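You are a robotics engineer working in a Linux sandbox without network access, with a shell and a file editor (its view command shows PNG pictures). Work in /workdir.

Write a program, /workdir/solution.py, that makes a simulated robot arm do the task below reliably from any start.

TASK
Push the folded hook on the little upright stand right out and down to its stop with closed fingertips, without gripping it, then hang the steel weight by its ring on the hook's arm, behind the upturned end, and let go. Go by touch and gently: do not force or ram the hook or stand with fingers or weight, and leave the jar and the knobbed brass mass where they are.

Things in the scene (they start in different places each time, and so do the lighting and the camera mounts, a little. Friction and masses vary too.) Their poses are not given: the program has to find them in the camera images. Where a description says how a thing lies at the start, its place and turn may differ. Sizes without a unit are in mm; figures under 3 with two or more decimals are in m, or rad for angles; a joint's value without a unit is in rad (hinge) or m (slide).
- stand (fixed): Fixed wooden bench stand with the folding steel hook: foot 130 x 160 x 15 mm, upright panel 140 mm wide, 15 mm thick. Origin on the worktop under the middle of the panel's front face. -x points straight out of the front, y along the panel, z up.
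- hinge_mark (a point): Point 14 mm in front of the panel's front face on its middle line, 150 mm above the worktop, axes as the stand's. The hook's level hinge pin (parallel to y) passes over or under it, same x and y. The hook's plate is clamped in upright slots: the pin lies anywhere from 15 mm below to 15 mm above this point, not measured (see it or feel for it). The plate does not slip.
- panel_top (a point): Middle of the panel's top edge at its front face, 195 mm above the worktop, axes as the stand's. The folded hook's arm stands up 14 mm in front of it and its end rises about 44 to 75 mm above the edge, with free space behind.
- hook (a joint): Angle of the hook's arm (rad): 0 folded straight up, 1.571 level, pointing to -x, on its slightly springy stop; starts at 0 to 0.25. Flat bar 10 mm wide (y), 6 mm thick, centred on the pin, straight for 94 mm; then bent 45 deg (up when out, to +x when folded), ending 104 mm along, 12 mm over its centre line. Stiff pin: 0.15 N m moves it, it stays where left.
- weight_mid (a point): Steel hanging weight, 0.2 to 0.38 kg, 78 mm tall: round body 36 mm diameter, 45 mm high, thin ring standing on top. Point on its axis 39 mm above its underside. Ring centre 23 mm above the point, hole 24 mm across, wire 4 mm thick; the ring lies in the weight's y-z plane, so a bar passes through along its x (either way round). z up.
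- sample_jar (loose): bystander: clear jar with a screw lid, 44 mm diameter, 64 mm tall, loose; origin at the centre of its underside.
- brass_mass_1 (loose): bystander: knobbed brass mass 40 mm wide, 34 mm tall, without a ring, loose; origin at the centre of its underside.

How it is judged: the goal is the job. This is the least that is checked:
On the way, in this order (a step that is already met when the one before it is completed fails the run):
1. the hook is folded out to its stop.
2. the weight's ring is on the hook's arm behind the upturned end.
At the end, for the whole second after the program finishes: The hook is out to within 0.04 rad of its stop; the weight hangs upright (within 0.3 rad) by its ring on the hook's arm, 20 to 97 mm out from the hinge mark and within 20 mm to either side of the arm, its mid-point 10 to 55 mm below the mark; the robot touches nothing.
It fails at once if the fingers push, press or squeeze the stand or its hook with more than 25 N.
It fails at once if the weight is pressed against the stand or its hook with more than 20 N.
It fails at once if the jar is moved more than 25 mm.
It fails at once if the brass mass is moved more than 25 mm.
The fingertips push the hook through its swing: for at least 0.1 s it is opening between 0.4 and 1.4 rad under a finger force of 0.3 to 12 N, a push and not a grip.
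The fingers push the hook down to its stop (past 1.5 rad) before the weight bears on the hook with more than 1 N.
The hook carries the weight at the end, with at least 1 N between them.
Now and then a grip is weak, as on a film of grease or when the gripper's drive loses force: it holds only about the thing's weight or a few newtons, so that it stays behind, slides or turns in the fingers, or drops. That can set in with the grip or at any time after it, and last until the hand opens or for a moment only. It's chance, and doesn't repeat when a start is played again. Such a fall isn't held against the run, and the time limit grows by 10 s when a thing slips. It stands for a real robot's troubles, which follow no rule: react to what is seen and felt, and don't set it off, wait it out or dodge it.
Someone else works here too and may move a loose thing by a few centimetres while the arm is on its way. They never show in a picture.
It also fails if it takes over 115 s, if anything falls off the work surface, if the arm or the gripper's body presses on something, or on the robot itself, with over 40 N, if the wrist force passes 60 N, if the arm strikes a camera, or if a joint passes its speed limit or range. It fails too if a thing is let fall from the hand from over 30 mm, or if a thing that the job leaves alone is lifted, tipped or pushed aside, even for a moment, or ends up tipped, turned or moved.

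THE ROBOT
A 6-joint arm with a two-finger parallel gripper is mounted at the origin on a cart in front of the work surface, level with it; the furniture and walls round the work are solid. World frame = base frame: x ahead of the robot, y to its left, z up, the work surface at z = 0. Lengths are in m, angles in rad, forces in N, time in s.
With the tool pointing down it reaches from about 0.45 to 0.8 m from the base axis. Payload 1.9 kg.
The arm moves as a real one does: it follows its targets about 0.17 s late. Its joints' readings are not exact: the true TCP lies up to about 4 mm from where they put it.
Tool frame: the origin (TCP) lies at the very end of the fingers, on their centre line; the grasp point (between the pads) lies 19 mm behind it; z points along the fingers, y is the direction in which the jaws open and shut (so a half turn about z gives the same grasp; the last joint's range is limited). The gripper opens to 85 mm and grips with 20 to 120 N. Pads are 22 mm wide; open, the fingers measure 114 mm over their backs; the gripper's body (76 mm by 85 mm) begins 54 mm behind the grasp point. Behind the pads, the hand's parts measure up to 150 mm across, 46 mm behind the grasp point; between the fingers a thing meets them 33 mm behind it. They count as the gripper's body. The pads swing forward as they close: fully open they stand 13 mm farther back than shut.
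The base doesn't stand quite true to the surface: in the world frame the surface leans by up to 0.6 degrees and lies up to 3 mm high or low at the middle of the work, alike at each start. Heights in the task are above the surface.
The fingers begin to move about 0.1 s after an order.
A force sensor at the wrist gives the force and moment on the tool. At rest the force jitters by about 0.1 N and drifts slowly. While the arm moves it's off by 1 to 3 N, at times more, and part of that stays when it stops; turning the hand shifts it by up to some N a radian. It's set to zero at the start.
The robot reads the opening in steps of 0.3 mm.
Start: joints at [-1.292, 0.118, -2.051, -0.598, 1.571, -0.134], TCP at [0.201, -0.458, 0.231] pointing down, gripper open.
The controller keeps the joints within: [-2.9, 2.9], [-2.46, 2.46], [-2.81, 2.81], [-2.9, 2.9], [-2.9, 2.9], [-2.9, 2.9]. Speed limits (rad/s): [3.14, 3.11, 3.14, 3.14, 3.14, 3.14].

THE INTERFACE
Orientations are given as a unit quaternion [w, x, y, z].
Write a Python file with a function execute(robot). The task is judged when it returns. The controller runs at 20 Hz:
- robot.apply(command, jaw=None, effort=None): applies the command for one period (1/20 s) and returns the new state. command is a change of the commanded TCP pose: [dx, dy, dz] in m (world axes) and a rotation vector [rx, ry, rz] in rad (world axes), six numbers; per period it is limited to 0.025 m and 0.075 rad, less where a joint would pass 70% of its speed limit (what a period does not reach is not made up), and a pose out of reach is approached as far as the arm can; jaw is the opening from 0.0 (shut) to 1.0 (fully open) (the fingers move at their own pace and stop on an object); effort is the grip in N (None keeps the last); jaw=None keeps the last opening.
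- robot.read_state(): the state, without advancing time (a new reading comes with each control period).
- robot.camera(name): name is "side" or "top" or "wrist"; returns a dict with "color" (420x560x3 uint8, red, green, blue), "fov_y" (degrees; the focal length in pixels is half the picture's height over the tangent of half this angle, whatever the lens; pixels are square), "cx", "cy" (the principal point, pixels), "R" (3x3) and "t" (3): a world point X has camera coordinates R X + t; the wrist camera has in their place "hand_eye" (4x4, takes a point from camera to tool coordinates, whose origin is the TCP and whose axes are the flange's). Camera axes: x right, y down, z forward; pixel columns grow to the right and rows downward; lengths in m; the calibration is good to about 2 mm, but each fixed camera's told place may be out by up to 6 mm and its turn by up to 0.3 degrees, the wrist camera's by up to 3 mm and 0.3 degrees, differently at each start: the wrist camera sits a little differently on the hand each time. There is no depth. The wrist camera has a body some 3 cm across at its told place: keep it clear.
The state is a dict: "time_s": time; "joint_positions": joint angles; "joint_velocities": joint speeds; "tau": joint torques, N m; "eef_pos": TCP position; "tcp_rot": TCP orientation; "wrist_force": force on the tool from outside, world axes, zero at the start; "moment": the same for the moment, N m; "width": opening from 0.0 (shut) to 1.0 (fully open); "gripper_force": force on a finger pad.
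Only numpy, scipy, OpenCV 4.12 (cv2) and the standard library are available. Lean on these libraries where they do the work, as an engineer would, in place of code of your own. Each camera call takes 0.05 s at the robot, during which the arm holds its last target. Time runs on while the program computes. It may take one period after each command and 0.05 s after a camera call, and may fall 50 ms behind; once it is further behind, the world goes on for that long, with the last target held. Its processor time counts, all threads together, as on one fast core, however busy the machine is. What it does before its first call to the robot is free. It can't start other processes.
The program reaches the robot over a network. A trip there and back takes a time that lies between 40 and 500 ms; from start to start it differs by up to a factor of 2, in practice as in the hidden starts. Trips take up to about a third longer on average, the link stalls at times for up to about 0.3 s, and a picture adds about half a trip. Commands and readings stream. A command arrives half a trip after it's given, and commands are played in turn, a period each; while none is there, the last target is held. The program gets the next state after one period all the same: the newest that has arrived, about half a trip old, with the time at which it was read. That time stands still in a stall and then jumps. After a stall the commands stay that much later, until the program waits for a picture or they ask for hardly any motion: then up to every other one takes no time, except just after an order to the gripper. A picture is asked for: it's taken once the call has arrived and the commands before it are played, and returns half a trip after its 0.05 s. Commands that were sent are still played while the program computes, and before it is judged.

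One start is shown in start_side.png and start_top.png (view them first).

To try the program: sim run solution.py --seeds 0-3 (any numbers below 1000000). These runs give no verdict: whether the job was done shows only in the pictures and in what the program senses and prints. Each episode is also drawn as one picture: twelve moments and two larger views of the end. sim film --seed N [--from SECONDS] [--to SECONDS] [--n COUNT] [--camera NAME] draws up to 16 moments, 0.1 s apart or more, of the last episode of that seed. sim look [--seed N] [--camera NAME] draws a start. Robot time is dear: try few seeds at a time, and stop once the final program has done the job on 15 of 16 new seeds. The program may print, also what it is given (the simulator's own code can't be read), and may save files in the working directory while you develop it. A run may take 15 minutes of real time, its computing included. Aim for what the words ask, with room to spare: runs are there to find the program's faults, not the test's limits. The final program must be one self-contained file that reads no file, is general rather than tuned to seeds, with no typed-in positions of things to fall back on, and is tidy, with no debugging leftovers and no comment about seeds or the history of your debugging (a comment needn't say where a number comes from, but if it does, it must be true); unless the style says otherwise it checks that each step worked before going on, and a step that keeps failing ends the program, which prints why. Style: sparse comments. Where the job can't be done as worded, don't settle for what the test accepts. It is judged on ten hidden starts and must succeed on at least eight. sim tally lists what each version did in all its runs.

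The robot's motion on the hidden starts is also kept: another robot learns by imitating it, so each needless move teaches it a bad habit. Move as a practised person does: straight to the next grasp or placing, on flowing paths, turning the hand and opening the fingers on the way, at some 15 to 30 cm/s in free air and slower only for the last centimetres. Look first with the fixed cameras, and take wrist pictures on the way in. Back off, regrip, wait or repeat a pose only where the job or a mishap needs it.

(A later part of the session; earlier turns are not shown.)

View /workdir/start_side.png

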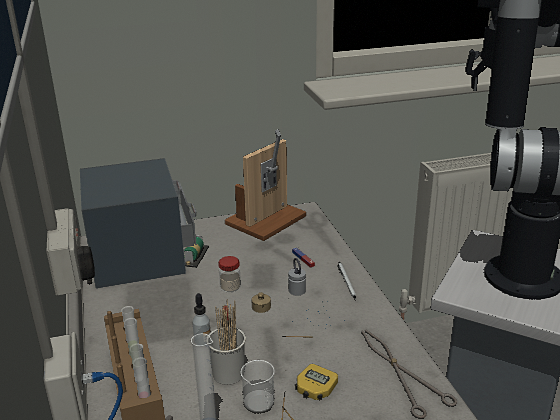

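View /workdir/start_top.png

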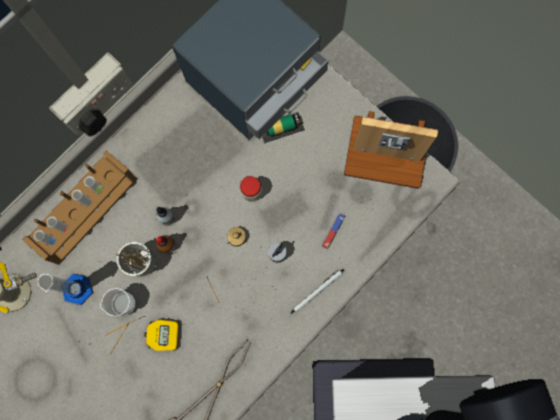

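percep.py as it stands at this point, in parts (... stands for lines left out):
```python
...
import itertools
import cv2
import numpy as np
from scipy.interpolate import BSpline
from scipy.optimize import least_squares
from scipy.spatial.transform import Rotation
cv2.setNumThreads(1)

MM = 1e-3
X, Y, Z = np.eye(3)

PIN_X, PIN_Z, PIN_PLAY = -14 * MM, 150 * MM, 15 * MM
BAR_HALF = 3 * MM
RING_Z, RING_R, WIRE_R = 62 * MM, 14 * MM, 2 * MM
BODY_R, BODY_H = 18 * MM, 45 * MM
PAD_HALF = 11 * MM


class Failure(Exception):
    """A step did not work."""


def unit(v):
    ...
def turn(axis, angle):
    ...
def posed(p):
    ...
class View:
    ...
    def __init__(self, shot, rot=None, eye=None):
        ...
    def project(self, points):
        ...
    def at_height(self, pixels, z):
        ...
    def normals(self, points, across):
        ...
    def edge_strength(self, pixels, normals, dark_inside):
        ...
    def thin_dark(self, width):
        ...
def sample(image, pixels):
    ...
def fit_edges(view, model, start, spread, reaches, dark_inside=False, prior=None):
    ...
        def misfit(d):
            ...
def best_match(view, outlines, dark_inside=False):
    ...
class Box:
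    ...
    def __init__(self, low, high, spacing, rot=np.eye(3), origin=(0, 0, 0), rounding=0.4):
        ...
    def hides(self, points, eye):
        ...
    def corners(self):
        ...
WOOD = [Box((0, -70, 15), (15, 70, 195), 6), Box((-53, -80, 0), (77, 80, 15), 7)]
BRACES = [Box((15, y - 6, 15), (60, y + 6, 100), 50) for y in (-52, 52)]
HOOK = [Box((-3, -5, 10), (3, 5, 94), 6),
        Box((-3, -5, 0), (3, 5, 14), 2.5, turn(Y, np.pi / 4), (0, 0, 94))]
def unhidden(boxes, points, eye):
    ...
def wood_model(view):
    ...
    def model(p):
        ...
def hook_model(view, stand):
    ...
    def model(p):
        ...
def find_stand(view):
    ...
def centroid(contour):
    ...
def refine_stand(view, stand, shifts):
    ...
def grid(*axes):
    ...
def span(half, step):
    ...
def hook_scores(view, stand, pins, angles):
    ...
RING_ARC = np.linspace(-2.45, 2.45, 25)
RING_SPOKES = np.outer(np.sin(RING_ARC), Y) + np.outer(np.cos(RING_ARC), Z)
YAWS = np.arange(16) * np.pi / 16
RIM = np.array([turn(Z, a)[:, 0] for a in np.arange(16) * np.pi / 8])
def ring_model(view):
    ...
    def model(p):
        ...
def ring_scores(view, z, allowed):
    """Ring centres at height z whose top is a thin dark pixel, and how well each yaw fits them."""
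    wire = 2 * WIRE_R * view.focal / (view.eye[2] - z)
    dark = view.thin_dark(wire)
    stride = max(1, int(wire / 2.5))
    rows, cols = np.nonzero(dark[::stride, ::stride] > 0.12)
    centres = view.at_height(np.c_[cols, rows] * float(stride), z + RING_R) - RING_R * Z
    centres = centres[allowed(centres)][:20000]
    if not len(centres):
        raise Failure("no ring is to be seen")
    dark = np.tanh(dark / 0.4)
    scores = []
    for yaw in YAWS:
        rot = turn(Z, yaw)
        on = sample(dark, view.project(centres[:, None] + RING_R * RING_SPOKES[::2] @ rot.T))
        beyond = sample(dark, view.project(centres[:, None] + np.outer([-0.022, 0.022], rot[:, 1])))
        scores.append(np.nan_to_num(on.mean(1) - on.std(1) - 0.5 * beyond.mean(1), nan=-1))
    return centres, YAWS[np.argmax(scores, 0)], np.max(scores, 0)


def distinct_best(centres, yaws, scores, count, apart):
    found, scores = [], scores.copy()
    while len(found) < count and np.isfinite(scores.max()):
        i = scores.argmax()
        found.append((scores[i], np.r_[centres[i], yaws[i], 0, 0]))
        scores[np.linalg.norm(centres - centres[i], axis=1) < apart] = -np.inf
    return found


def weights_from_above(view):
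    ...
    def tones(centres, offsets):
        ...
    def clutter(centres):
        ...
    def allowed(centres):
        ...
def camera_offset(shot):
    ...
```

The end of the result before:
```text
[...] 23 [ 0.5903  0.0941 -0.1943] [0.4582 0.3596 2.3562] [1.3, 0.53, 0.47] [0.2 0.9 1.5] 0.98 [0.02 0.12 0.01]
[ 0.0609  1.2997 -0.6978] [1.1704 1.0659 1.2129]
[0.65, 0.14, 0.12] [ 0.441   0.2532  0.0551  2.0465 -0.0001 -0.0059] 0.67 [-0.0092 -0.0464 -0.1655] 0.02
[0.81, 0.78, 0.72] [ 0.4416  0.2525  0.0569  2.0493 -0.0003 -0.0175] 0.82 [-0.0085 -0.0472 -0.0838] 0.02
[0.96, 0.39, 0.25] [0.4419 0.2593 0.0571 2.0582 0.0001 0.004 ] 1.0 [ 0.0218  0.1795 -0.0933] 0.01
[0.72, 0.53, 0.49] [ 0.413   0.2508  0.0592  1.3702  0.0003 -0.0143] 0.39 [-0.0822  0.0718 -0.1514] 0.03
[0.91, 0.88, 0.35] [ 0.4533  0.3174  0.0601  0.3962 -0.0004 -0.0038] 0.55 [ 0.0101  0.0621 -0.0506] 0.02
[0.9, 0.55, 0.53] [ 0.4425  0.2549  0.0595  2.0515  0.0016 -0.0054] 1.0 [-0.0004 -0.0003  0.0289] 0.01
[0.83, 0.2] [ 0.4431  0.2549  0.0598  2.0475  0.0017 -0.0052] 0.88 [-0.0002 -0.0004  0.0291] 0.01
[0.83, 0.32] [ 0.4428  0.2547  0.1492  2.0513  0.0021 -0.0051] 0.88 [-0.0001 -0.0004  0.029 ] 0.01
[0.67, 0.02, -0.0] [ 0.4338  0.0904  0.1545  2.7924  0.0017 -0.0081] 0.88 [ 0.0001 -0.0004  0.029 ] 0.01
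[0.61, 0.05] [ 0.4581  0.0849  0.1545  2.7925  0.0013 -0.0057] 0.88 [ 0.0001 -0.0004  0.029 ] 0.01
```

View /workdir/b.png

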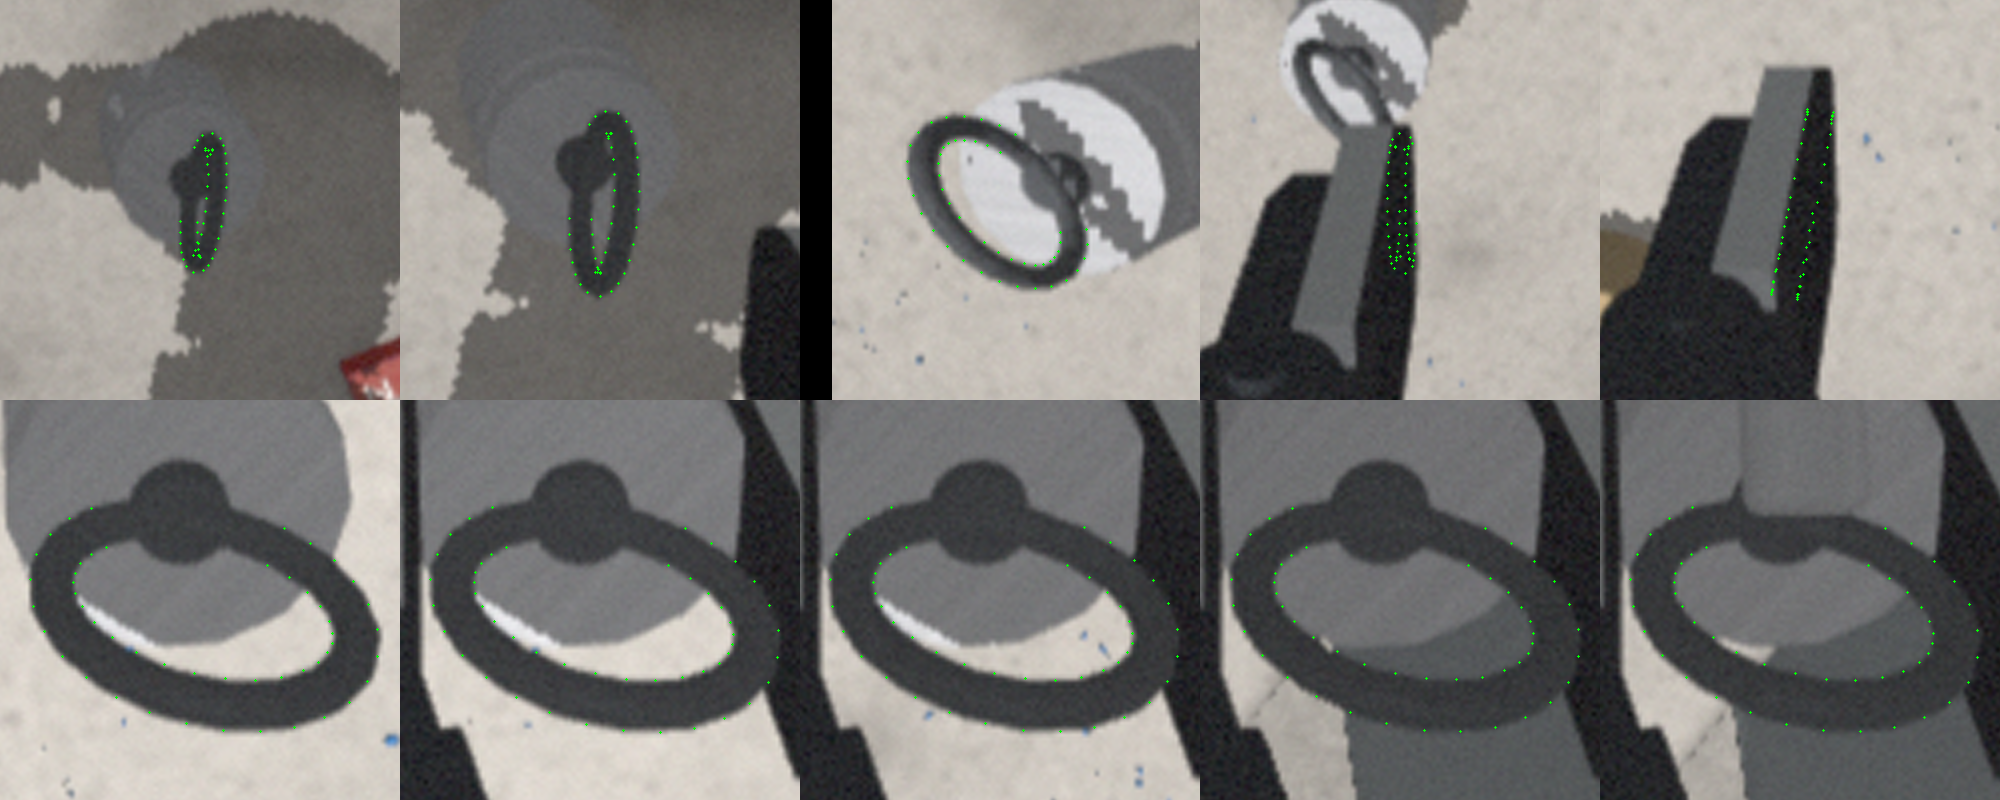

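```bash
cd /workdir; python3 - <<'E'
s=open('percep.py').read()
s=s.replace("62 * MM, 14 * MM, 2 * MM","62 * MM, 13.8 * MM, 2 * MM")
open('percep.py','w').write(s)
E
cat > motion.py <<'E'


def find_hook(views):
    """Pin height over the stand's origin, from (view, stand pose) pairs; the first is the close one."""
    pins, angles = PIN_Z + span(PIN_PLAY + 0.002, 0.0005), np.arange(-0.02, 0.29, 0.01)
    scores = [hook_scores(view, stand, pins, angles) for view, stand in views]
    total = scores[0] + sum(cv2.dilate(s, np.ones((5, 3), np.uint8)) for s in scores[1:])
    i, j = np.unravel_index(total.argmax(), total.shape)
    fits = [fit_edges(view, hook_model(view, stand), [pins[j], angles[i]], [0.003, 0.03], (2, 2))
            for view, stand in views]
    note("hook", pins[j], angles[i], fits)
    if max(quality for _, quality in fits) < 0.35:
        raise Failure("the folded hook is not to be seen")
    return np.average([p[0] for p, _ in fits], weights=[quality ** 2 + 1e-3 for _, quality in fits])


def fit_ring(view, heights, allowed, lean=0.02):
    """The best-fitting ring near the given heights, or None."""
    best = (None, 0.55)
    for z in heights:
        for _, start in distinct_best(*ring_scores(view, z, allowed), 2, 0.012):
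            fit = fit_edges(view, ring_model(view), start, [0.01, 0.01, 0.005, 0.3, lean, lean], (4, 3, 2, 2), True)
            note("  ring", z, fit)
            if fit[1] > best[1]:
                best = fit
            if best[1] > 0.75:
                return best[0]
    return best[0]


# ---------------------------------------------------------------- the arm

def curve(*controls):
    """A smooth path from the first point to the last, drawn towards those between."""
    degree = min(2, len(controls) - 1)
    knots = np.r_[[0] * degree, np.linspace(0, 1, len(controls) - degree + 1), [1] * degree]
    return BSpline(knots, np.array(controls), degree)(np.linspace(0, 1, 60 * len(controls)))


def pointing_down(yaw):
    return turn(Z, yaw) @ np.diag([1.0, -1.0, -1.0])


def half_turns_off(angle):
    return (angle + np.pi / 2) % np.pi - np.pi / 2


def timetable(path, limits, turning):
    """Distance along a path at each period, starting and ending at rest."""
    gaps = np.linalg.norm(np.diff(path, axis=0), axis=1) + 1e-9
    along = np.r_[0, np.cumsum(gaps)]
    bend = np.linalg.norm(np.diff(unit(np.diff(path, axis=0)), axis=0), axis=1) / gaps[1:]
    speed = np.minimum(limits, np.sqrt(ACCELERATION / (np.r_[0, bend, 0] + 1e-6)))
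    speed = np.minimum(speed, TURN_RATE * along[-1] / (1.5 * turning + 1e-6)).clip(0.001)
    speed[[0, -1]] = 0
    for i in range(1, len(speed)):
        speed[i] = min(speed[i], np.sqrt(speed[i - 1] ** 2 + 2 * ACCELERATION * gaps[i - 1]))
    for i in range(len(speed) - 2, -1, -1):
        speed[i] = min(speed[i], np.sqrt(speed[i + 1] ** 2 + 2 * ACCELERATION * gaps[i]))
    times = np.r_[0, np.cumsum(2 * gaps / (speed[1:] + speed[:-1]))]
    return along, np.interp(np.arange(PERIOD, times[-1] + PERIOD, PERIOD), times, along)


class Arm:
    def __init__(self, robot):
        self.robot = robot
        self.state = robot.read_state()
        self.target, self.target_rot = self.pose()
        self.jaw = 1.0
        self.stalled = 0
        self.camera_shift, quality = camera_offset(robot.camera("wrist"))
        note("camera", self.camera_shift, quality)
        if quality < 0.4:
            raise Failure("the wrist camera does not show the open pads")

    def pose(self):
        quat = np.roll(self.state["tcp_rot"], -1)
        return np.array(self.state["eef_pos"]), Rotation.from_quat(quat).as_matrix()

    @property
    def force(self):
        return np.array(self.state["wrist_force"])

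    @property
    def opening(self):
        return self.state["width"] * FULL_OPENING

    def step(self, position=None, rot=None):
        position = self.target if position is None else position
        rot = self.target_rot if rot is None else rot
        command = np.r_[position - self.target, Rotation.from_matrix(rot @ self.target_rot.T).as_rotvec()]
        before = self.state["time_s"]
        self.state = self.robot.apply(command, self.jaw, GRIP)
        self.stalled = self.stalled + 1 if self.state["time_s"] == before else 0
        self.target, self.target_rot = np.array(position), rot

    def follow(self, path, speed, rot=None, turned_by=1.0, opening=None, open_from=0.0, watch=None):
        """Run along a path. Stops, returning False, as soon as watch() is true."""
        start_rot = self.target_rot
        swing = np.zeros(3) if rot is None else Rotation.from_matrix(rot @ start_rot.T).as_rotvec()
        along, marks = timetable(path, np.broadcast_to(speed, len(path)), np.linalg.norm(swing) / turned_by)
        for mark in marks:
            if opening is not None and mark >= open_from:
                self.jaw = opening / FULL_OPENING
            u = min(1.0, mark / along[-1] / turned_by)
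            self.step(np.array([np.interp(mark, along, axis) for axis in path.T]),
                      turn(swing, u * u * (3 - 2 * u)) @ start_rot)
            if watch and watch():
                return False
        return True

    def pushed(self, limit):
        rest = self.force
        return lambda: np.linalg.norm(self.force - rest) > limit

    def wait(self, done, seconds):
        for _ in range(int(seconds / PERIOD)):
            if done():
                return True
            self.step()
        return done()

    def feel_down(self, direction, depth, rise, ceiling):
        """Creep down until the upward force grows by rise or passes ceiling; gives that height."""
        floor, recent = self.target[2] - depth, []
        while self.state["eef_pos"][2] > floor + 0.002 and self.target[2] > floor - 0.002:
            self.step(self.target + direction * CREEP * PERIOD * (self.stalled < 2))
            recent.append(self.force[2])
            grown = len(recent) > 6 and min(recent[-2:]) - np.median(recent[-14:-3]) > rise
            if grown or recent[-1] > ceiling:
                return self.state["eef_pos"][2]
        return None

    def look(self):
        self.wait(lambda: np.linalg.norm(self.state["eef_pos"] - self.target) < 0.003, 1.5)
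        shot = self.robot.camera("wrist")
        self.state = self.robot.read_state()
        position, rot = self.pose()
        hand_eye = np.asarray(shot["hand_eye"])
        return View(shot, rot @ hand_eye[:3, :3], position + rot @ (hand_eye[:3, 3] + self.camera_shift))

    def clear_of_fingers(self, view, points):
        position, rot = self.pose()
        half = self.opening / 2 / MM
        fingers = [Box((-16, low, -90), (14, low + 45, -2), 99) for low in (half - 2, -half - 43)]
        return unhidden(fingers, (points - position) @ rot, (view.eye - position) @ rot)


def easing(height, top_speed):
    """Speed limit that fades to a creep as the height still to go runs out."""
    return np.minimum(top_speed, 1.5 * CREEP + 4.0 * np.maximum(height, 0))


# ---------------------------------------------------------------- the job

class Job:
    def __init__(self, robot):
        self.robot = robot
        self.top, self.side = View(robot.camera("top")), View(robot.camera("side"))
        self.arm = Arm(robot)
        self.stand = find_stand(self.top)
        self.places = [ring for _, ring in weights_from_above(self.top)]
        self.pin = PIN_Z

    def at(self, x, y, z):
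        origin, rot = posed(self.stand)
        return origin + rot @ [x, y, z]

    def local(self, point):
        origin, rot = posed(self.stand)
        return (point - origin) @ rot

    def survey_stand(self):
        arm, goal = self.arm, self.at(-0.06, -0.125, 0.285)
        middle = (arm.target + goal) / 2 * [1.1, 1.1, 1]
        arm.follow(curve(arm.target, middle, goal), FAST, pointing_down(self.stand[3]), opening=0.0)
        close = arm.look()
        rough = self.stand
        self.stand, quality = refine_stand(close, rough, grid(span(0.016, 0.002), span(0.016, 0.002), [-0.003]))
        note("stand", rough, self.stand, quality)
        if quality < 0.45:
            raise Failure("the stand does not show clearly in the wrist picture")
        shifts = grid(span(0.02, 0.002), span(0.02, 0.002), [0]) @ self.side.rot.T
        self.pin = find_hook([(close, self.stand), (self.side, refine_stand(self.side, self.stand, shifts)[0])])

    def fold_out(self):
        """Come in behind the hook, sweep its arc with the fingertips' edge and feel for the stop."""
        arm = self.arm
        angles = np.linspace(0, np.pi / 2 - FEEL_FROM / PUSH_RADIUS, 200)
        arc = np.array([self.at(*(turn(Y, -a) @ [BAR_HALF, 0, PUSH_RADIUS] + [PIN_X + PAD_HALF, 0, self.pin]))
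                        for a in angles])
        level = self.pin + PUSH_RADIUS
        approach = curve(arm.target, self.at(0.04, -0.07, level + 0.035), self.at(0.04, 0, level),
                         self.at(0.018, 0, level), arc[0])[:-1]
        speed = np.r_[np.minimum(FAST, SWING + 3 * np.linalg.norm(approach - arc[0], axis=1) - 0.02),
                      easing(arc[:, 2] - arc[-1, 2], SWING)]
        rest = arm.force
        touch = None
        if arm.follow(np.vstack([approach, arc]), speed, pointing_down(self.stand[3]), 0.4, watch=arm.pushed(9)):
            touch = arm.feel_down(-Z - posed(self.stand)[1][:, 0], 0.013, 1.5, rest[2] + 6)
        else:
            touch = arm.state["eef_pos"][2]
        expected = self.at(PIN_X - PUSH_RADIUS, 0, self.pin + BAR_HALF)[2]
        note("touch", touch, expected, self.pin)
        if touch is None or abs(touch - expected) > 0.008:
            arm.follow(curve(arm.target, arm.target + 0.03 * Z), SWING)
            raise Failure("the hook's stop was not felt where the hook is")
        self.pin += touch - expected

    def grasp_yaw(self, ring):
        return self.stand[3] + half_turns_off(ring[3] - self.stand[3])

    def sight_weight(self, guess):
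        arm, rot = self.arm, pointing_down(self.grasp_yaw(guess))
        goal = guess[:3] + 0.055 * Z - 0.02 * rot[:, 0]
        high = max(arm.target[2] + 0.045, 0.19)
        up = np.r_[arm.target[:2], high]
        over = np.r_[goal[:2] + 0.25 * (up - goal)[:2], high]
        arm.follow(curve(arm.target, up, over, goal), FAST, rot, opening=READY, open_from=0.025)
        view = arm.look()
        return fit_ring(view, [RING_Z + self.stand[2] / 2], lambda c: (
            (np.linalg.norm(c[:, :2] - guess[:2], axis=1) < 0.09) & arm.clear_of_fingers(view, c + RING_R * Z)))

    def grasp(self, ring):
        arm = self.arm
        goal = ring[:3] - RING_OVER_TCP * Z
        path = curve(arm.target, goal + 0.075 * Z, goal + 0.045 * Z, goal)
        speed = np.minimum(0.15, 0.03 + 2.5 * (path[:, 2] - goal[2]))
        if not arm.follow(path, speed, pointing_down(self.grasp_yaw(ring)), 0.45, watch=arm.pushed(8)):
            return False
        arm.wait(lambda: arm.state["eef_pos"][2] < goal[2] + 0.01, 1.0)
        arm.jaw = 0.0
        arm.wait(lambda: arm.state["gripper_force"] > GRIP / 3 or self.empty(), 1.2)
        note("grasp", arm.opening, arm.state["gripper_force"])
        return not self.empty()

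    def empty(self):
        return self.arm.opening < 0.02

    def carry(self):
        arm = self.arm
        goal = self.at(PIN_X - 0.135, 0, self.pin + 0.009 - RING_OVER_TCP)
        here = self.local(arm.target)
        front = self.at(min(here[0], -0.17), here[1] * 0.35, 0.145)
        path = curve(arm.target, np.r_[arm.target[:2], 0.145], front, goal)
        return arm.follow(path, CARRY, pointing_down(self.stand[3]), watch=self.empty)

    def ring_in_hand(self):
        arm = self.arm
        view = arm.look()
        position = arm.pose()[0]
        return fit_ring(view, position[2] + RING_OVER_TCP - np.arange(6) * 0.008,
                        lambda c: np.linalg.norm(c[:, :2] - position[:2], axis=1) < 0.02, 0.1)

    def thread(self, ring):
        arm = self.arm
        position = arm.pose()[0]
        offset = ring[:3] - position + (position - arm.target) * [1, 1, 0]
        note("in hand", ring[:3] - position, half_turns_off(ring[3] - self.stand[3]), ring[4:])
        seat = self.pin + BAR_HALF - SEAT

        def tcp(along, height):
            return self.at(PIN_X - along, 0, height) - offset

        path = curve(arm.target, tcp(0.120, self.pin + 0.0085), tcp(0.104, self.pin + 0.008), tcp(0.092, self.pin),
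                     tcp(0.076, self.pin - 0.002), tcp(HANG, seat + FEEL_FROM))
        rest, blocked = arm.force, arm.pushed(5)
        if not arm.follow(path, THREAD, watch=lambda: blocked() or self.empty()):
            return False
        touch = arm.feel_down(-Z, 0.011, 1.0, rest[2] + 3.5)
        note("seat", touch, tcp(HANG, seat)[2])
        if touch is None:
            return False
        arm.jaw = READY / FULL_OPENING
        arm.step(arm.target + 0.001 * Z)
        arm.wait(lambda: arm.opening > READY - 0.008, 1.5)
        return True

    def withdraw(self):
        arm = self.arm
        arm.follow(curve(arm.target, arm.target + 0.07 * Z), 0.15)
        view = arm.look()
        seat = self.at(PIN_X - HANG, 0, self.pin + BAR_HALF - SEAT)
        ring = fit_ring(view, [seat[2]], lambda c: np.linalg.norm(c - seat, axis=1) < 0.03, 0.1)
        note("hung", None if ring is None else self.local(ring[:3]) - [PIN_X, 0, self.pin])
        return ring is not None


def note(*a):
    print(*a)


def execute(robot):
    try:
        job = Job(robot)
        job.survey_stand()
        job.fold_out()
        ring = job.sight_weight(job.places[0])
        note("weight", job.places[0], ring)
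        if ring is None or not job.grasp(ring) or not job.carry():
            raise Failure("lost")
        ring = job.ring_in_hand()
        if ring is None or not job.thread(ring):
            raise Failure("thread")
        print(job.withdraw())
    except Failure as why:
        print("Stopped:", why)
E
python3 - <<'E'
s=open('/workdir/percep.py').read()
s=s.replace("PAD_HALF = 11 * MM\n","""PAD_HALF, FULL_OPENING = 11 * MM, 85 * MM
SEAT = 10.7 * MM             # from the top of the bar down to the centre of the hanging ring

PUSH_RADIUS = 74 * MM
HANG = 62 * MM
RING_OVER_TCP = 31 * MM
READY = 50 * MM
FEEL_FROM = 3 * MM
GRIP = 50.0

PERIOD = 0.05
FAST, CARRY, SWING, THREAD, CREEP = 0.28, 0.22, 0.09, 0.04, 0.002
ACCELERATION, TURN_RATE = 0.6, 1.3
""")
s=s.replace('''        raise Failure("no ring is to be seen")''','''        return centres, np.zeros(0), np.zeros(0)''').replace("np.isfinite(scores.max())","np.isfinite(scores).any()")
open('/workdir/solution.py','w').write(s+open('/workdir/motion.py').read())
E
cat > dev.py <<'E'
import sys,pickle,os,numpy as np,time
sys.path.insert(0,'/workdir'); sys.dont_write_bytecode=True
import solution
np.set_printoptions(precision=4,suppress=True,linewidth=200,legacy='1.25')
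class Rec:
    def __init__(s,r): s.r=r; s.log=[]; s.shots=[]; s.p=np.array(r.read_state()['eef_pos']); s.notes=[]
    def apply(s,c,jaw=None,effort=None):
        st=s.r.apply(c,jaw,effort); s.p=s.p+c[:3]; s.log.append((s.p,jaw,st)); return st
    def read_state(s): return s.r.read_state()
    def camera(s,n):
        c=s.r.camera(n); s.shots.append((n,c,s.r.read_state())); return c
def execute(robot):
    r=Rec(robot)
    solution.note=lambda *a: print('%.1f'%robot.read_state()['time_s'],*a)
    try: solution.execute(r)
    finally:
        for i in range(4): r.apply(np.zeros(6))
        pickle.dump((r.log,r.shots),open('/workdir/data/last.pkl','wb'))
E
cat > run.sh <<'E'
#!/bin/bash
P=${P:-dev.py}
for s in "$@"; do sim run $P --seeds $s | grep -v '^1 run'; mv data/last.pkl data/r$s.pkl; done
E
chmod +x run.sh; ./run.sh 0 1
```

```text
seed 0: ran (23.57 s, 0.28 s of it while the program computed)
  peaks (forces smoothed over 0.04 s; joint_speed as a share of its limit): {'wrist_N': 11.4, 'joint_speed': 0.52}
  printed:
    1.4 camera [ 0.0012  0.0002 -0.0002] 0.9800000190734863
    5.2 stand [ 0.5942  0.0558 -0.0017 -0.2465  0.0008 -0.0002] [ 0.5889  0.06   -0.0035 -0.2414  0.004   0.005 ] 0.8569992184638977
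    5.2 hook 0.15400000000000003 0.24000000000000002 [(array([0.1539, 0.2385]), 0.6246827840805054), (array([0.1556, 0.2094]), 0.7588882446289062)]
    9.0 touch 0.15939064527467509 0.15488353905526353 0.15490543369433596
    11.6   ring 0.06026862642916885 (array([ 0.4428,  0.2552,  0.0578,  2.056 , -0.0001, -0.0004]), 0.9240445494651794)
    11.6 weight [0.4495 0.2545 0.062  2.1598 0.     0.    ] [ 0.4428  0.2552  0.0578  2.056  -0.0001 -0.0004]
    13.6 grasp 0.03349736533957846 49.535381561145186
    16.3   ring 0.16641494869690293 (array([ 0.4461,  0.0944,  0.1689,  2.8967,  0.0566, -0.0035]), 0.8799999952316284)
    16.3 in hand [ 0.0011 -0.0003  0.0335] -0.003426014370553787 [ 0.0566 -0.0035]
    19.2 seat 0.11777957617542346 0.11511782430087464
    21.7   ring 0.1486302081269725 (array([0.5143, 0.0741, 0.1471, 2.8957, 0.    , 0.0068]), 1.0)
    21.7 hung [-0.0626 -0.0035 -0.0092]
    True
seed 0 drawn, picture: /workdir/pics/film_29_0.png
seed 1: ran (13.32 s, 0.25 s of it while the program computed)
  peaks (forces smoothed over 0.04 s; joint_speed as a share of its limit): {'wrist_N': 22.03, 'joint_speed': 0.31}
  printed:
    1.2 camera [ 0.0006  0.0032 -0.0007] 0.8600000143051147
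    5.0 stand [ 0.5791  0.1383 -0.0021  0.2684 -0.0016 -0.0004] [ 0.5815  0.1319 -0.0046  0.2699  0.0041  0.0008] 0.8974230885505676
    5.1 hook 0.14 0.12000000000000001 [(array([0.1406, 0.1198]), 0.6264424324035645), (array([0.1409, 0.1135]), 0.8746313452720642)]
    8.7 touch 0.1444947943025681 0.13927985465628062 0.14078995246442538
    11.5   ring 0.05970905649105896 (array([ 0.5414,  0.4141,  0.0557,  0.1083, -0.0002,  0.0008]), 0.25409364700317383)
    11.5   ring 0.05970905649105896 (array([ 0.6158,  0.3792,  0.0589,  2.9261,  0.    , -0.0005]), 0.2350952923297882)
    11.5 weight [0.6066 0.3782 0.062  2.9452 0.     0.    ] None
    Stopped: lost
seed 1 drawn, picture: /workdir/pics/film_30_1.png
```

View /workdir/pics/film_29_0.png

```bash
cd /workdir; cat > show.py <<'E'
import pickle,sys,cv2,numpy as np
np.set_printoptions(precision=4,suppress=True,linewidth=200)
ims=[]
for k in sys.argv[1:]:
    log,shots=pickle.load(open(f'data/r{k}.pkl','rb'))
    for s in shots[3:]:
        im=cv2.convertScaleAbs(s[1]['color'][...,::-1],alpha=1.3).copy(); cv2.putText(im,f"{k} t={s[2]['time_s']:.1f}",(5,18),0,.6,(0,255,255),2); ims.append(im)
ims+=[ims[0]*0]*(-len(ims)%4)
im=np.vstack([np.hstack(ims[i:i+4]) for i in range(0,len(ims),4)])
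cv2.imwrite('b.png',cv2.resize(im,None,fx=.85,fy=.85,interpolation=cv2.INTER_AREA))
E
cat > tr.py <<'E'
import pickle,sys,numpy as np
np.set_printoptions(precision=1,suppress=True,linewidth=200,floatmode='fixed')
log,shots=pickle.load(open(f'data/r{sys.argv[1]}.pkl','rb')); a,b=map(float,sys.argv[2:4]); n=int(sys.argv[4]) if len(sys.argv)>4 else 1
for p,j,s in log[::n]:
    if a<=s['time_s']<=b: print('%.2f'%s['time_s'],p*1e3,s['eef_pos']*1e3,s['wrist_force'],'%.1f %.1f'%(s['width']*85,s['gripper_force']))
E
python3 show.py 0 1; python3 tr.py 1 7.3 9.6; echo; python3 tr.py 0 17.8 20.4
```

View /workdir/b.png

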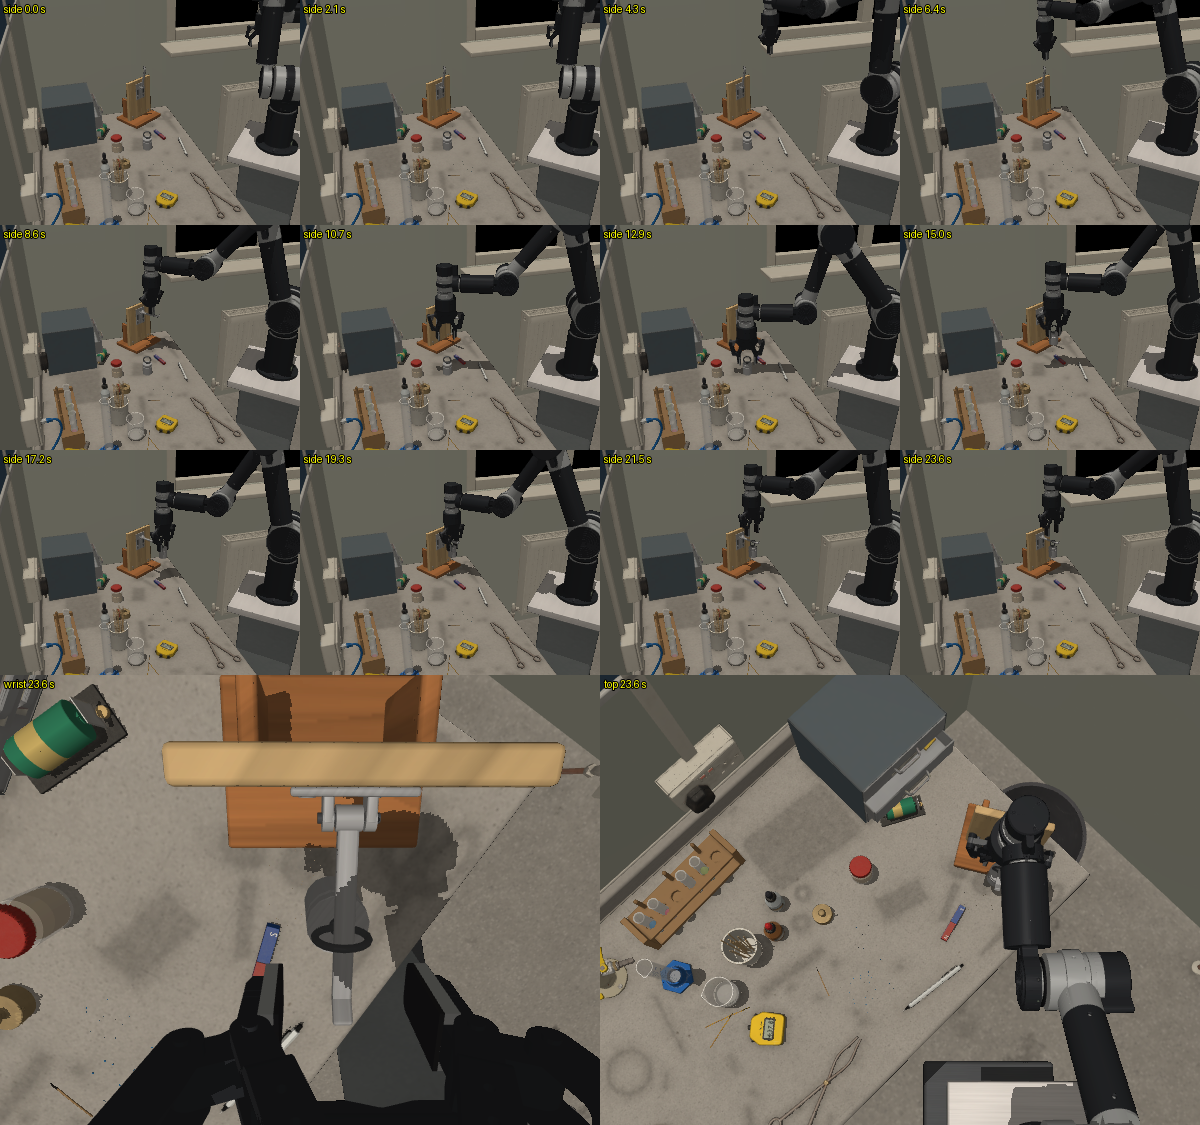

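```text
7.31 [521.5 114.5 180.3] [558.4 127.9 206.8] [2.3 0.9 0.7] 0.0 1.3
7.36 [519.1 113.8 176.6] [554.3 126.8 205.4] [1.7 0.9 1.1] 0.0 1.2
7.44 [516.8 113.2 172.7] [547.7 125.0 202.5] [2.1 1.7 1.0] 0.0 1.2
7.49 [514.8 112.7 168.8] [543.9 124.0 200.5] [2.7 1.5 1.1] -0.0 1.2
7.54 [513.0 112.2 164.7] [540.2 123.0 198.1] [2.2 1.6 0.5] -0.0 1.2
7.59 [511.5 111.8 160.7] [536.6 122.0 195.6] [ 3.0  1.8 -0.2] -0.0 1.2
7.63 [510.5 111.5 157.4] [533.8 121.2 193.3] [ 3.3  1.8 -0.2] -0.0 1.2
7.68 [509.7 111.3 154.6] [530.5 120.3 190.4] [3.3 1.1 0.7] -0.0 1.2
7.73 [509.2 111.2 152.3] [527.5 119.5 187.3] [3.2 1.5 1.3] -0.0 1.2
7.78 [508.8 111.1 150.4] [524.7 118.7 184.1] [3.1 1.1 0.9] -0.0 1.2
7.85 [508.5 111.0 148.8] [521.2 117.7 180.3] [2.6 2.4 0.5] -0.0 1.1
7.90 [508.3 111.0 147.5] [519.0 117.1 177.7] [2.8 1.6 1.1] -0.0 1.1
7.93 [508.2 110.9 146.4] [517.7 116.7 175.9] [3.0 1.3 1.7] -0.0 1.1
7.98 [508.1 110.9 145.5] [515.9 116.2 172.7] [2.9 1.8 2.2] -0.0 1.1
8.06 [508.0 110.9 144.8] [513.4 115.5 167.3] [1.6 3.7 1.7] -0.0 1.1
8.11 [507.9 110.9 144.2] [512.0 114.9 163.6] [1.5 3.2 2.1] -0.0 1.1
8.14 [507.9 110.9 143.7] [511.2 114.5 161.2] [1.5 3.5 2.4] -0.0 1.1
8.19 [507.8 110.8 143.3] [510.3 113.8 157.8] [1.0 3.7 1.5] -0.0 1.1
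8.25 [507.8 110.8 143.0] [509.4 113.0 154.5] [0.1 3.1 1.7] -0.0 1.0
8.30 [507.8 110.8 142.8] [509.0 112.4 152.2] [0.2 2.8 2.4] -0.0 1.0
8.34 [507.7 110.8 142.6] [508.7 112.0 150.6] [0.9 2.1 1.7] -0.0 1.0
8.39 [507.7 110.8 142.5] [508.5 111.6 149.0] [0.5 2.4 2.1] -0.0 1.0
8.44 [507.7 110.8 142.4] [508.3 111.4 147.8] [0.2 2.7 1.6] -0.0 0.9
8.47 [507.7 110.8 142.3] [508.3 111.2 147.1] [0.5 2.6 1.6] -0.0 0.9
8.53 [507.6 110.8 142.2] [508.2 111.0 146.2] [0.3 2.6 1.7] -0.0 0.9
8.57 [507.5 110.8 142.1] [508.1 110.9 145.5] [0.5 2.2 1.8] 0.0 0.9
8.62 [507.4 110.7 142.0] [508.0 110.9 144.9] [0.6 2.4 2.1] 0.0 1.0
8.66 [507.3 110.7 141.9] [508.1 110.8 144.7] [-1.6  2.4  5.5] 0.0 2.8
8.71 [507.2 110.7 141.8] [508.2 110.8 144.5] [-6.4  1.3 10.3] 0.0 5.1
8.76 [507.2 110.7 142.5] [508.2 110.8 144.4] [-8.4  1.1 12.7] 0.0 6.2
8.86 [507.3 110.8 144.8] [508.2 110.9 144.3] [-10.9   0.6  15.2] 0.0 7.5
8.91 [507.4 111.2 148.5] [508.2 110.8 144.2] [-12.1   0.3  16.4] 0.0 8.2
8.96 [507.7 112.4 153.6] [508.3 110.8 144.2] [-12.9   0.4  17.4] 0.0 8.7
9.00 [508.5 115.1 159.7] [508.2 110.9 144.2] [-12.9   0.2  18.1] 0.0 8.9
9.05 [509.7 119.1 165.6] [508.2 110.8 144.2] [-12.7   0.3  18.2] 0.0 9.1
9.08 [511.4 124.8 171.0] [508.2 110.8 144.2] [-12.6   0.3  18.3] 0.0 9.1
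9.08 [513.6 132.2 175.9] [508.2 110.8 144.2] [-12.6   0.3  18.3] 0.0 9.1
9.12 [516.3 141.6 180.3] [508.2 110.8 144.2] [-12.6   0.4  18.4] 0.0 9.2
9.18 [519.6 152.7 183.8] [508.2 110.8 144.2] [-11.6   0.3  18.6] 0.0 9.2
9.29 [523.4 165.5 186.6] [508.1 110.8 144.2] [-8.6  1.5 16.2] 0.0 8.0
9.32 [527.3 178.8 188.4] [507.9 110.8 144.5] [6.5 4.0 8.0] 0.0 3.9
9.38 [531.2 192.2 189.5] [506.6 110.7 145.0] [-0.2  0.0 -0.3] 0.0 0.0
9.45 [535.2 205.7 189.9] [505.5 110.8 148.7] [-0.4  0.4 -1.0] 0.0 0.0
9.50 [539.1 219.1 189.9] [506.7 112.6 153.9] [-0.1 -0.1 -0.7] 5.8 0.0
9.53 [543.0 232.5 189.3] [507.9 114.7 157.8] [-0.6  0.2 -0.2] 10.8 0.0
9.58 [547.0 245.9 187.9] [509.9 119.4 163.6] [-0.4  0.9  1.2] 18.2 0.0

17.82 [497.6  82.0 121.3] [477.7  86.6 127.8] [-0.8  0.1 -2.5] 33.5 49.9
17.87 [499.5  81.5 120.9] [479.0  86.2 126.5] [-0.6  0.4 -2.9] 33.5 49.9
17.92 [501.5  81.1 120.6] [480.4  85.7 125.2] [-0.6  0.6 -3.0] 33.5 49.9
17.94 [503.4  80.6 120.3] [481.2  85.5 124.7] [-0.7  0.3 -2.6] 33.5 49.9
17.98 [505.3  80.1 119.9] [482.8  85.2 124.1] [-1.2  0.3 -2.6] 33.5 49.9
18.03 [507.2  79.7 119.6] [484.9  84.7 123.6] [-0.6  0.0 -2.4] 33.5 49.9
18.12 [509.1  79.2 119.2] [488.6  83.9 122.9] [-0.7  0.2 -3.0] 33.5 49.9
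18.19 [511.0  78.7 118.8] [491.5  83.3 122.7] [-1.4 -0.7 -3.2] 33.5 49.9
18.24 [512.9  78.2 118.4] [493.7  82.9 122.7] [-1.5 -0.6 -3.4] 33.5 49.9
18.29 [514.1  77.9 118.2] [496.0  82.4 122.8] [-0.1 -0.2 -2.7] 33.5 49.9
18.31 [514.3  77.9 118.1] [496.8  82.2 122.8] [-0.5 -0.5 -2.5] 33.5 49.9
18.36 [514.3  77.9 118.0] [499.0  81.8 122.7] [-0.6 -0.2 -2.0] 33.5 49.9
18.38 [514.3  77.9 117.9] [499.6  81.6 122.6] [-0.4  0.2 -1.9] 33.5 49.9
18.49 [514.3  77.9 117.8] [503.6  80.5 121.3] [-0.5  0.1 -2.5] 33.5 49.9
18.54 [514.3  77.9 117.7] [505.3  80.0 120.8] [-0.8  0.2 -2.1] 33.5 49.9
18.59 [514.3  77.9 117.6] [507.2  79.6 120.4] [-1.0  0.3 -2.3] 33.5 49.9
18.64 [514.3  77.9 117.5] [509.1  79.1 120.0] [-1.1  0.4 -2.8] 33.5 49.9
18.65 [514.3  77.9 117.4] [509.3  79.0 119.9] [-0.9  0.5 -3.3] 33.5 49.9
18.65 [514.3  77.9 117.3] [509.3  79.0 119.9] [-0.9  0.5 -3.3] 33.5 49.9
18.70 [514.3  77.9 117.2] [511.0  78.6 119.5] [-0.3 -0.1 -3.0] 33.5 49.9
18.75 [514.3  77.9 117.1] [512.2  78.3 119.2] [-0.7 -0.1 -2.8] 33.5 49.9
18.89 [514.3  77.9 117.0] [514.1  77.8 118.7] [-0.3 -0.1 -2.7] 33.5 49.9
18.92 [514.3  77.9 116.9] [514.1  77.8 118.6] [-0.4 -0.1 -2.8] 33.5 49.9
18.97 [514.3  77.9 116.8] [514.2  77.7 118.5] [-0.7 -0.1 -2.7] 33.5 49.9
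19.02 [514.3  77.9 116.7] [514.3  77.7 118.4] [-0.5 -0.6 -2.7] 33.5 50.0
19.07 [514.3  77.9 116.6] [514.2  77.7 118.3] [-0.5 -0.9 -2.5] 33.5 50.0
19.12 [514.3  77.9 116.5] [514.2  77.7 118.1] [-0.5 -0.9 -2.0] 33.5 50.0
19.18 [514.3  77.9 116.4] [514.2  77.7 118.0] [-0.8 -0.9 -1.7] 33.5 50.0
19.23 [514.3  77.9 116.3] [514.1  77.6 117.8] [-0.8 -0.6 -1.4] 33.5 50.0
19.29 [514.3  77.9 117.3] [514.1  77.6 117.6] [-0.9 -1.3 -1.5] 33.5 50.1
19.34 [514.3  77.9 117.3] [514.1  77.6 117.5] [-0.9 -1.3 -1.0] 33.5 50.1
19.38 [514.3  77.9 117.3] [514.0  77.6 117.4] [-1.1 -1.5 -0.6] 33.5 50.2
19.43 [514.3  77.9 117.3] [514.0  77.6 117.3] [-0.9 -1.5  0.4] 33.5 50.2
19.48 [514.3  77.9 117.3] [514.0  77.6 117.2] [-1.2 -1.8  0.2] 33.5 50.3
19.49 [514.3  77.9 117.3] [514.1  77.6 117.2] [-1.0 -2.1  0.3] 33.5 50.2
19.54 [514.3  77.9 117.3] [514.2  77.6 117.2] [-1.6 -2.1  0.5] 33.5 50.2
19.59 [514.3  77.9 117.3] [514.4  77.6 117.2] [-1.8 -1.9  0.5] 33.5 50.3
19.62 [514.3  77.9 117.3] [514.4  77.5 117.2] [-1.6 -1.9  0.8] 33.5 50.3
19.67 [514.3  77.9 117.3] [514.5  77.6 117.2] [-2.1 -1.8  0.8] 33.5 50.3
19.72 [514.3  77.9 117.3] [514.6  77.5 117.2] [-1.9 -2.1  1.4] 33.5 50.3
19.84 [514.3  77.9 117.3] [514.6  77.6 117.2] [-0.5  0.2 -0.1] 47.7 0.0
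19.87 [514.3  77.9 118.1] [514.6  77.6 117.2] [-0.5 -0.2  0.3] 49.6 0.0
19.92 [514.3  77.9 120.3] [514.6  77.6 117.2] [-0.4  0.1  0.2] 50.1 0.0
19.96 [514.3  77.9 124.1] [514.6  77.6 117.2] [-0.4  0.2  0.3] 50.1 0.0
19.99 [514.3  77.9 129.3] [514.6  77.6 117.2] [-0.3  0.2  0.1] 50.1 0.0
20.04 [514.3  77.9 136.1] [514.6  77.6 117.2] [-0.5  0.2  0.3] 50.1 0.0
20.12 [514.3  77.9 143.6] [514.6  77.6 117.2] [-0.6  0.2  0.1] 50.1 0.0
20.18 [514.3  77.9 151.1] [514.6  77.6 117.2] [-0.1  0.2  0.3] 50.1 0.0
20.22 [514.3  77.9 158.6] [514.6  77.6 117.2] [-0.5  0.2  0.2] 50.1 0.0
20.27 [514.3  77.9 166.1] [514.6  77.6 117.2] [-0.4  0.4  0.1] 50.1 0.0
20.32 [514.3  77.9 173.3] [514.6  77.6 117.2] [-0.3  0.1  0.1] 50.1 0.0
20.39 [514.3  77.9 179.0] [514.3  77.6 117.7] [-0.3  0.1  0.1] 50.1 0.0
```

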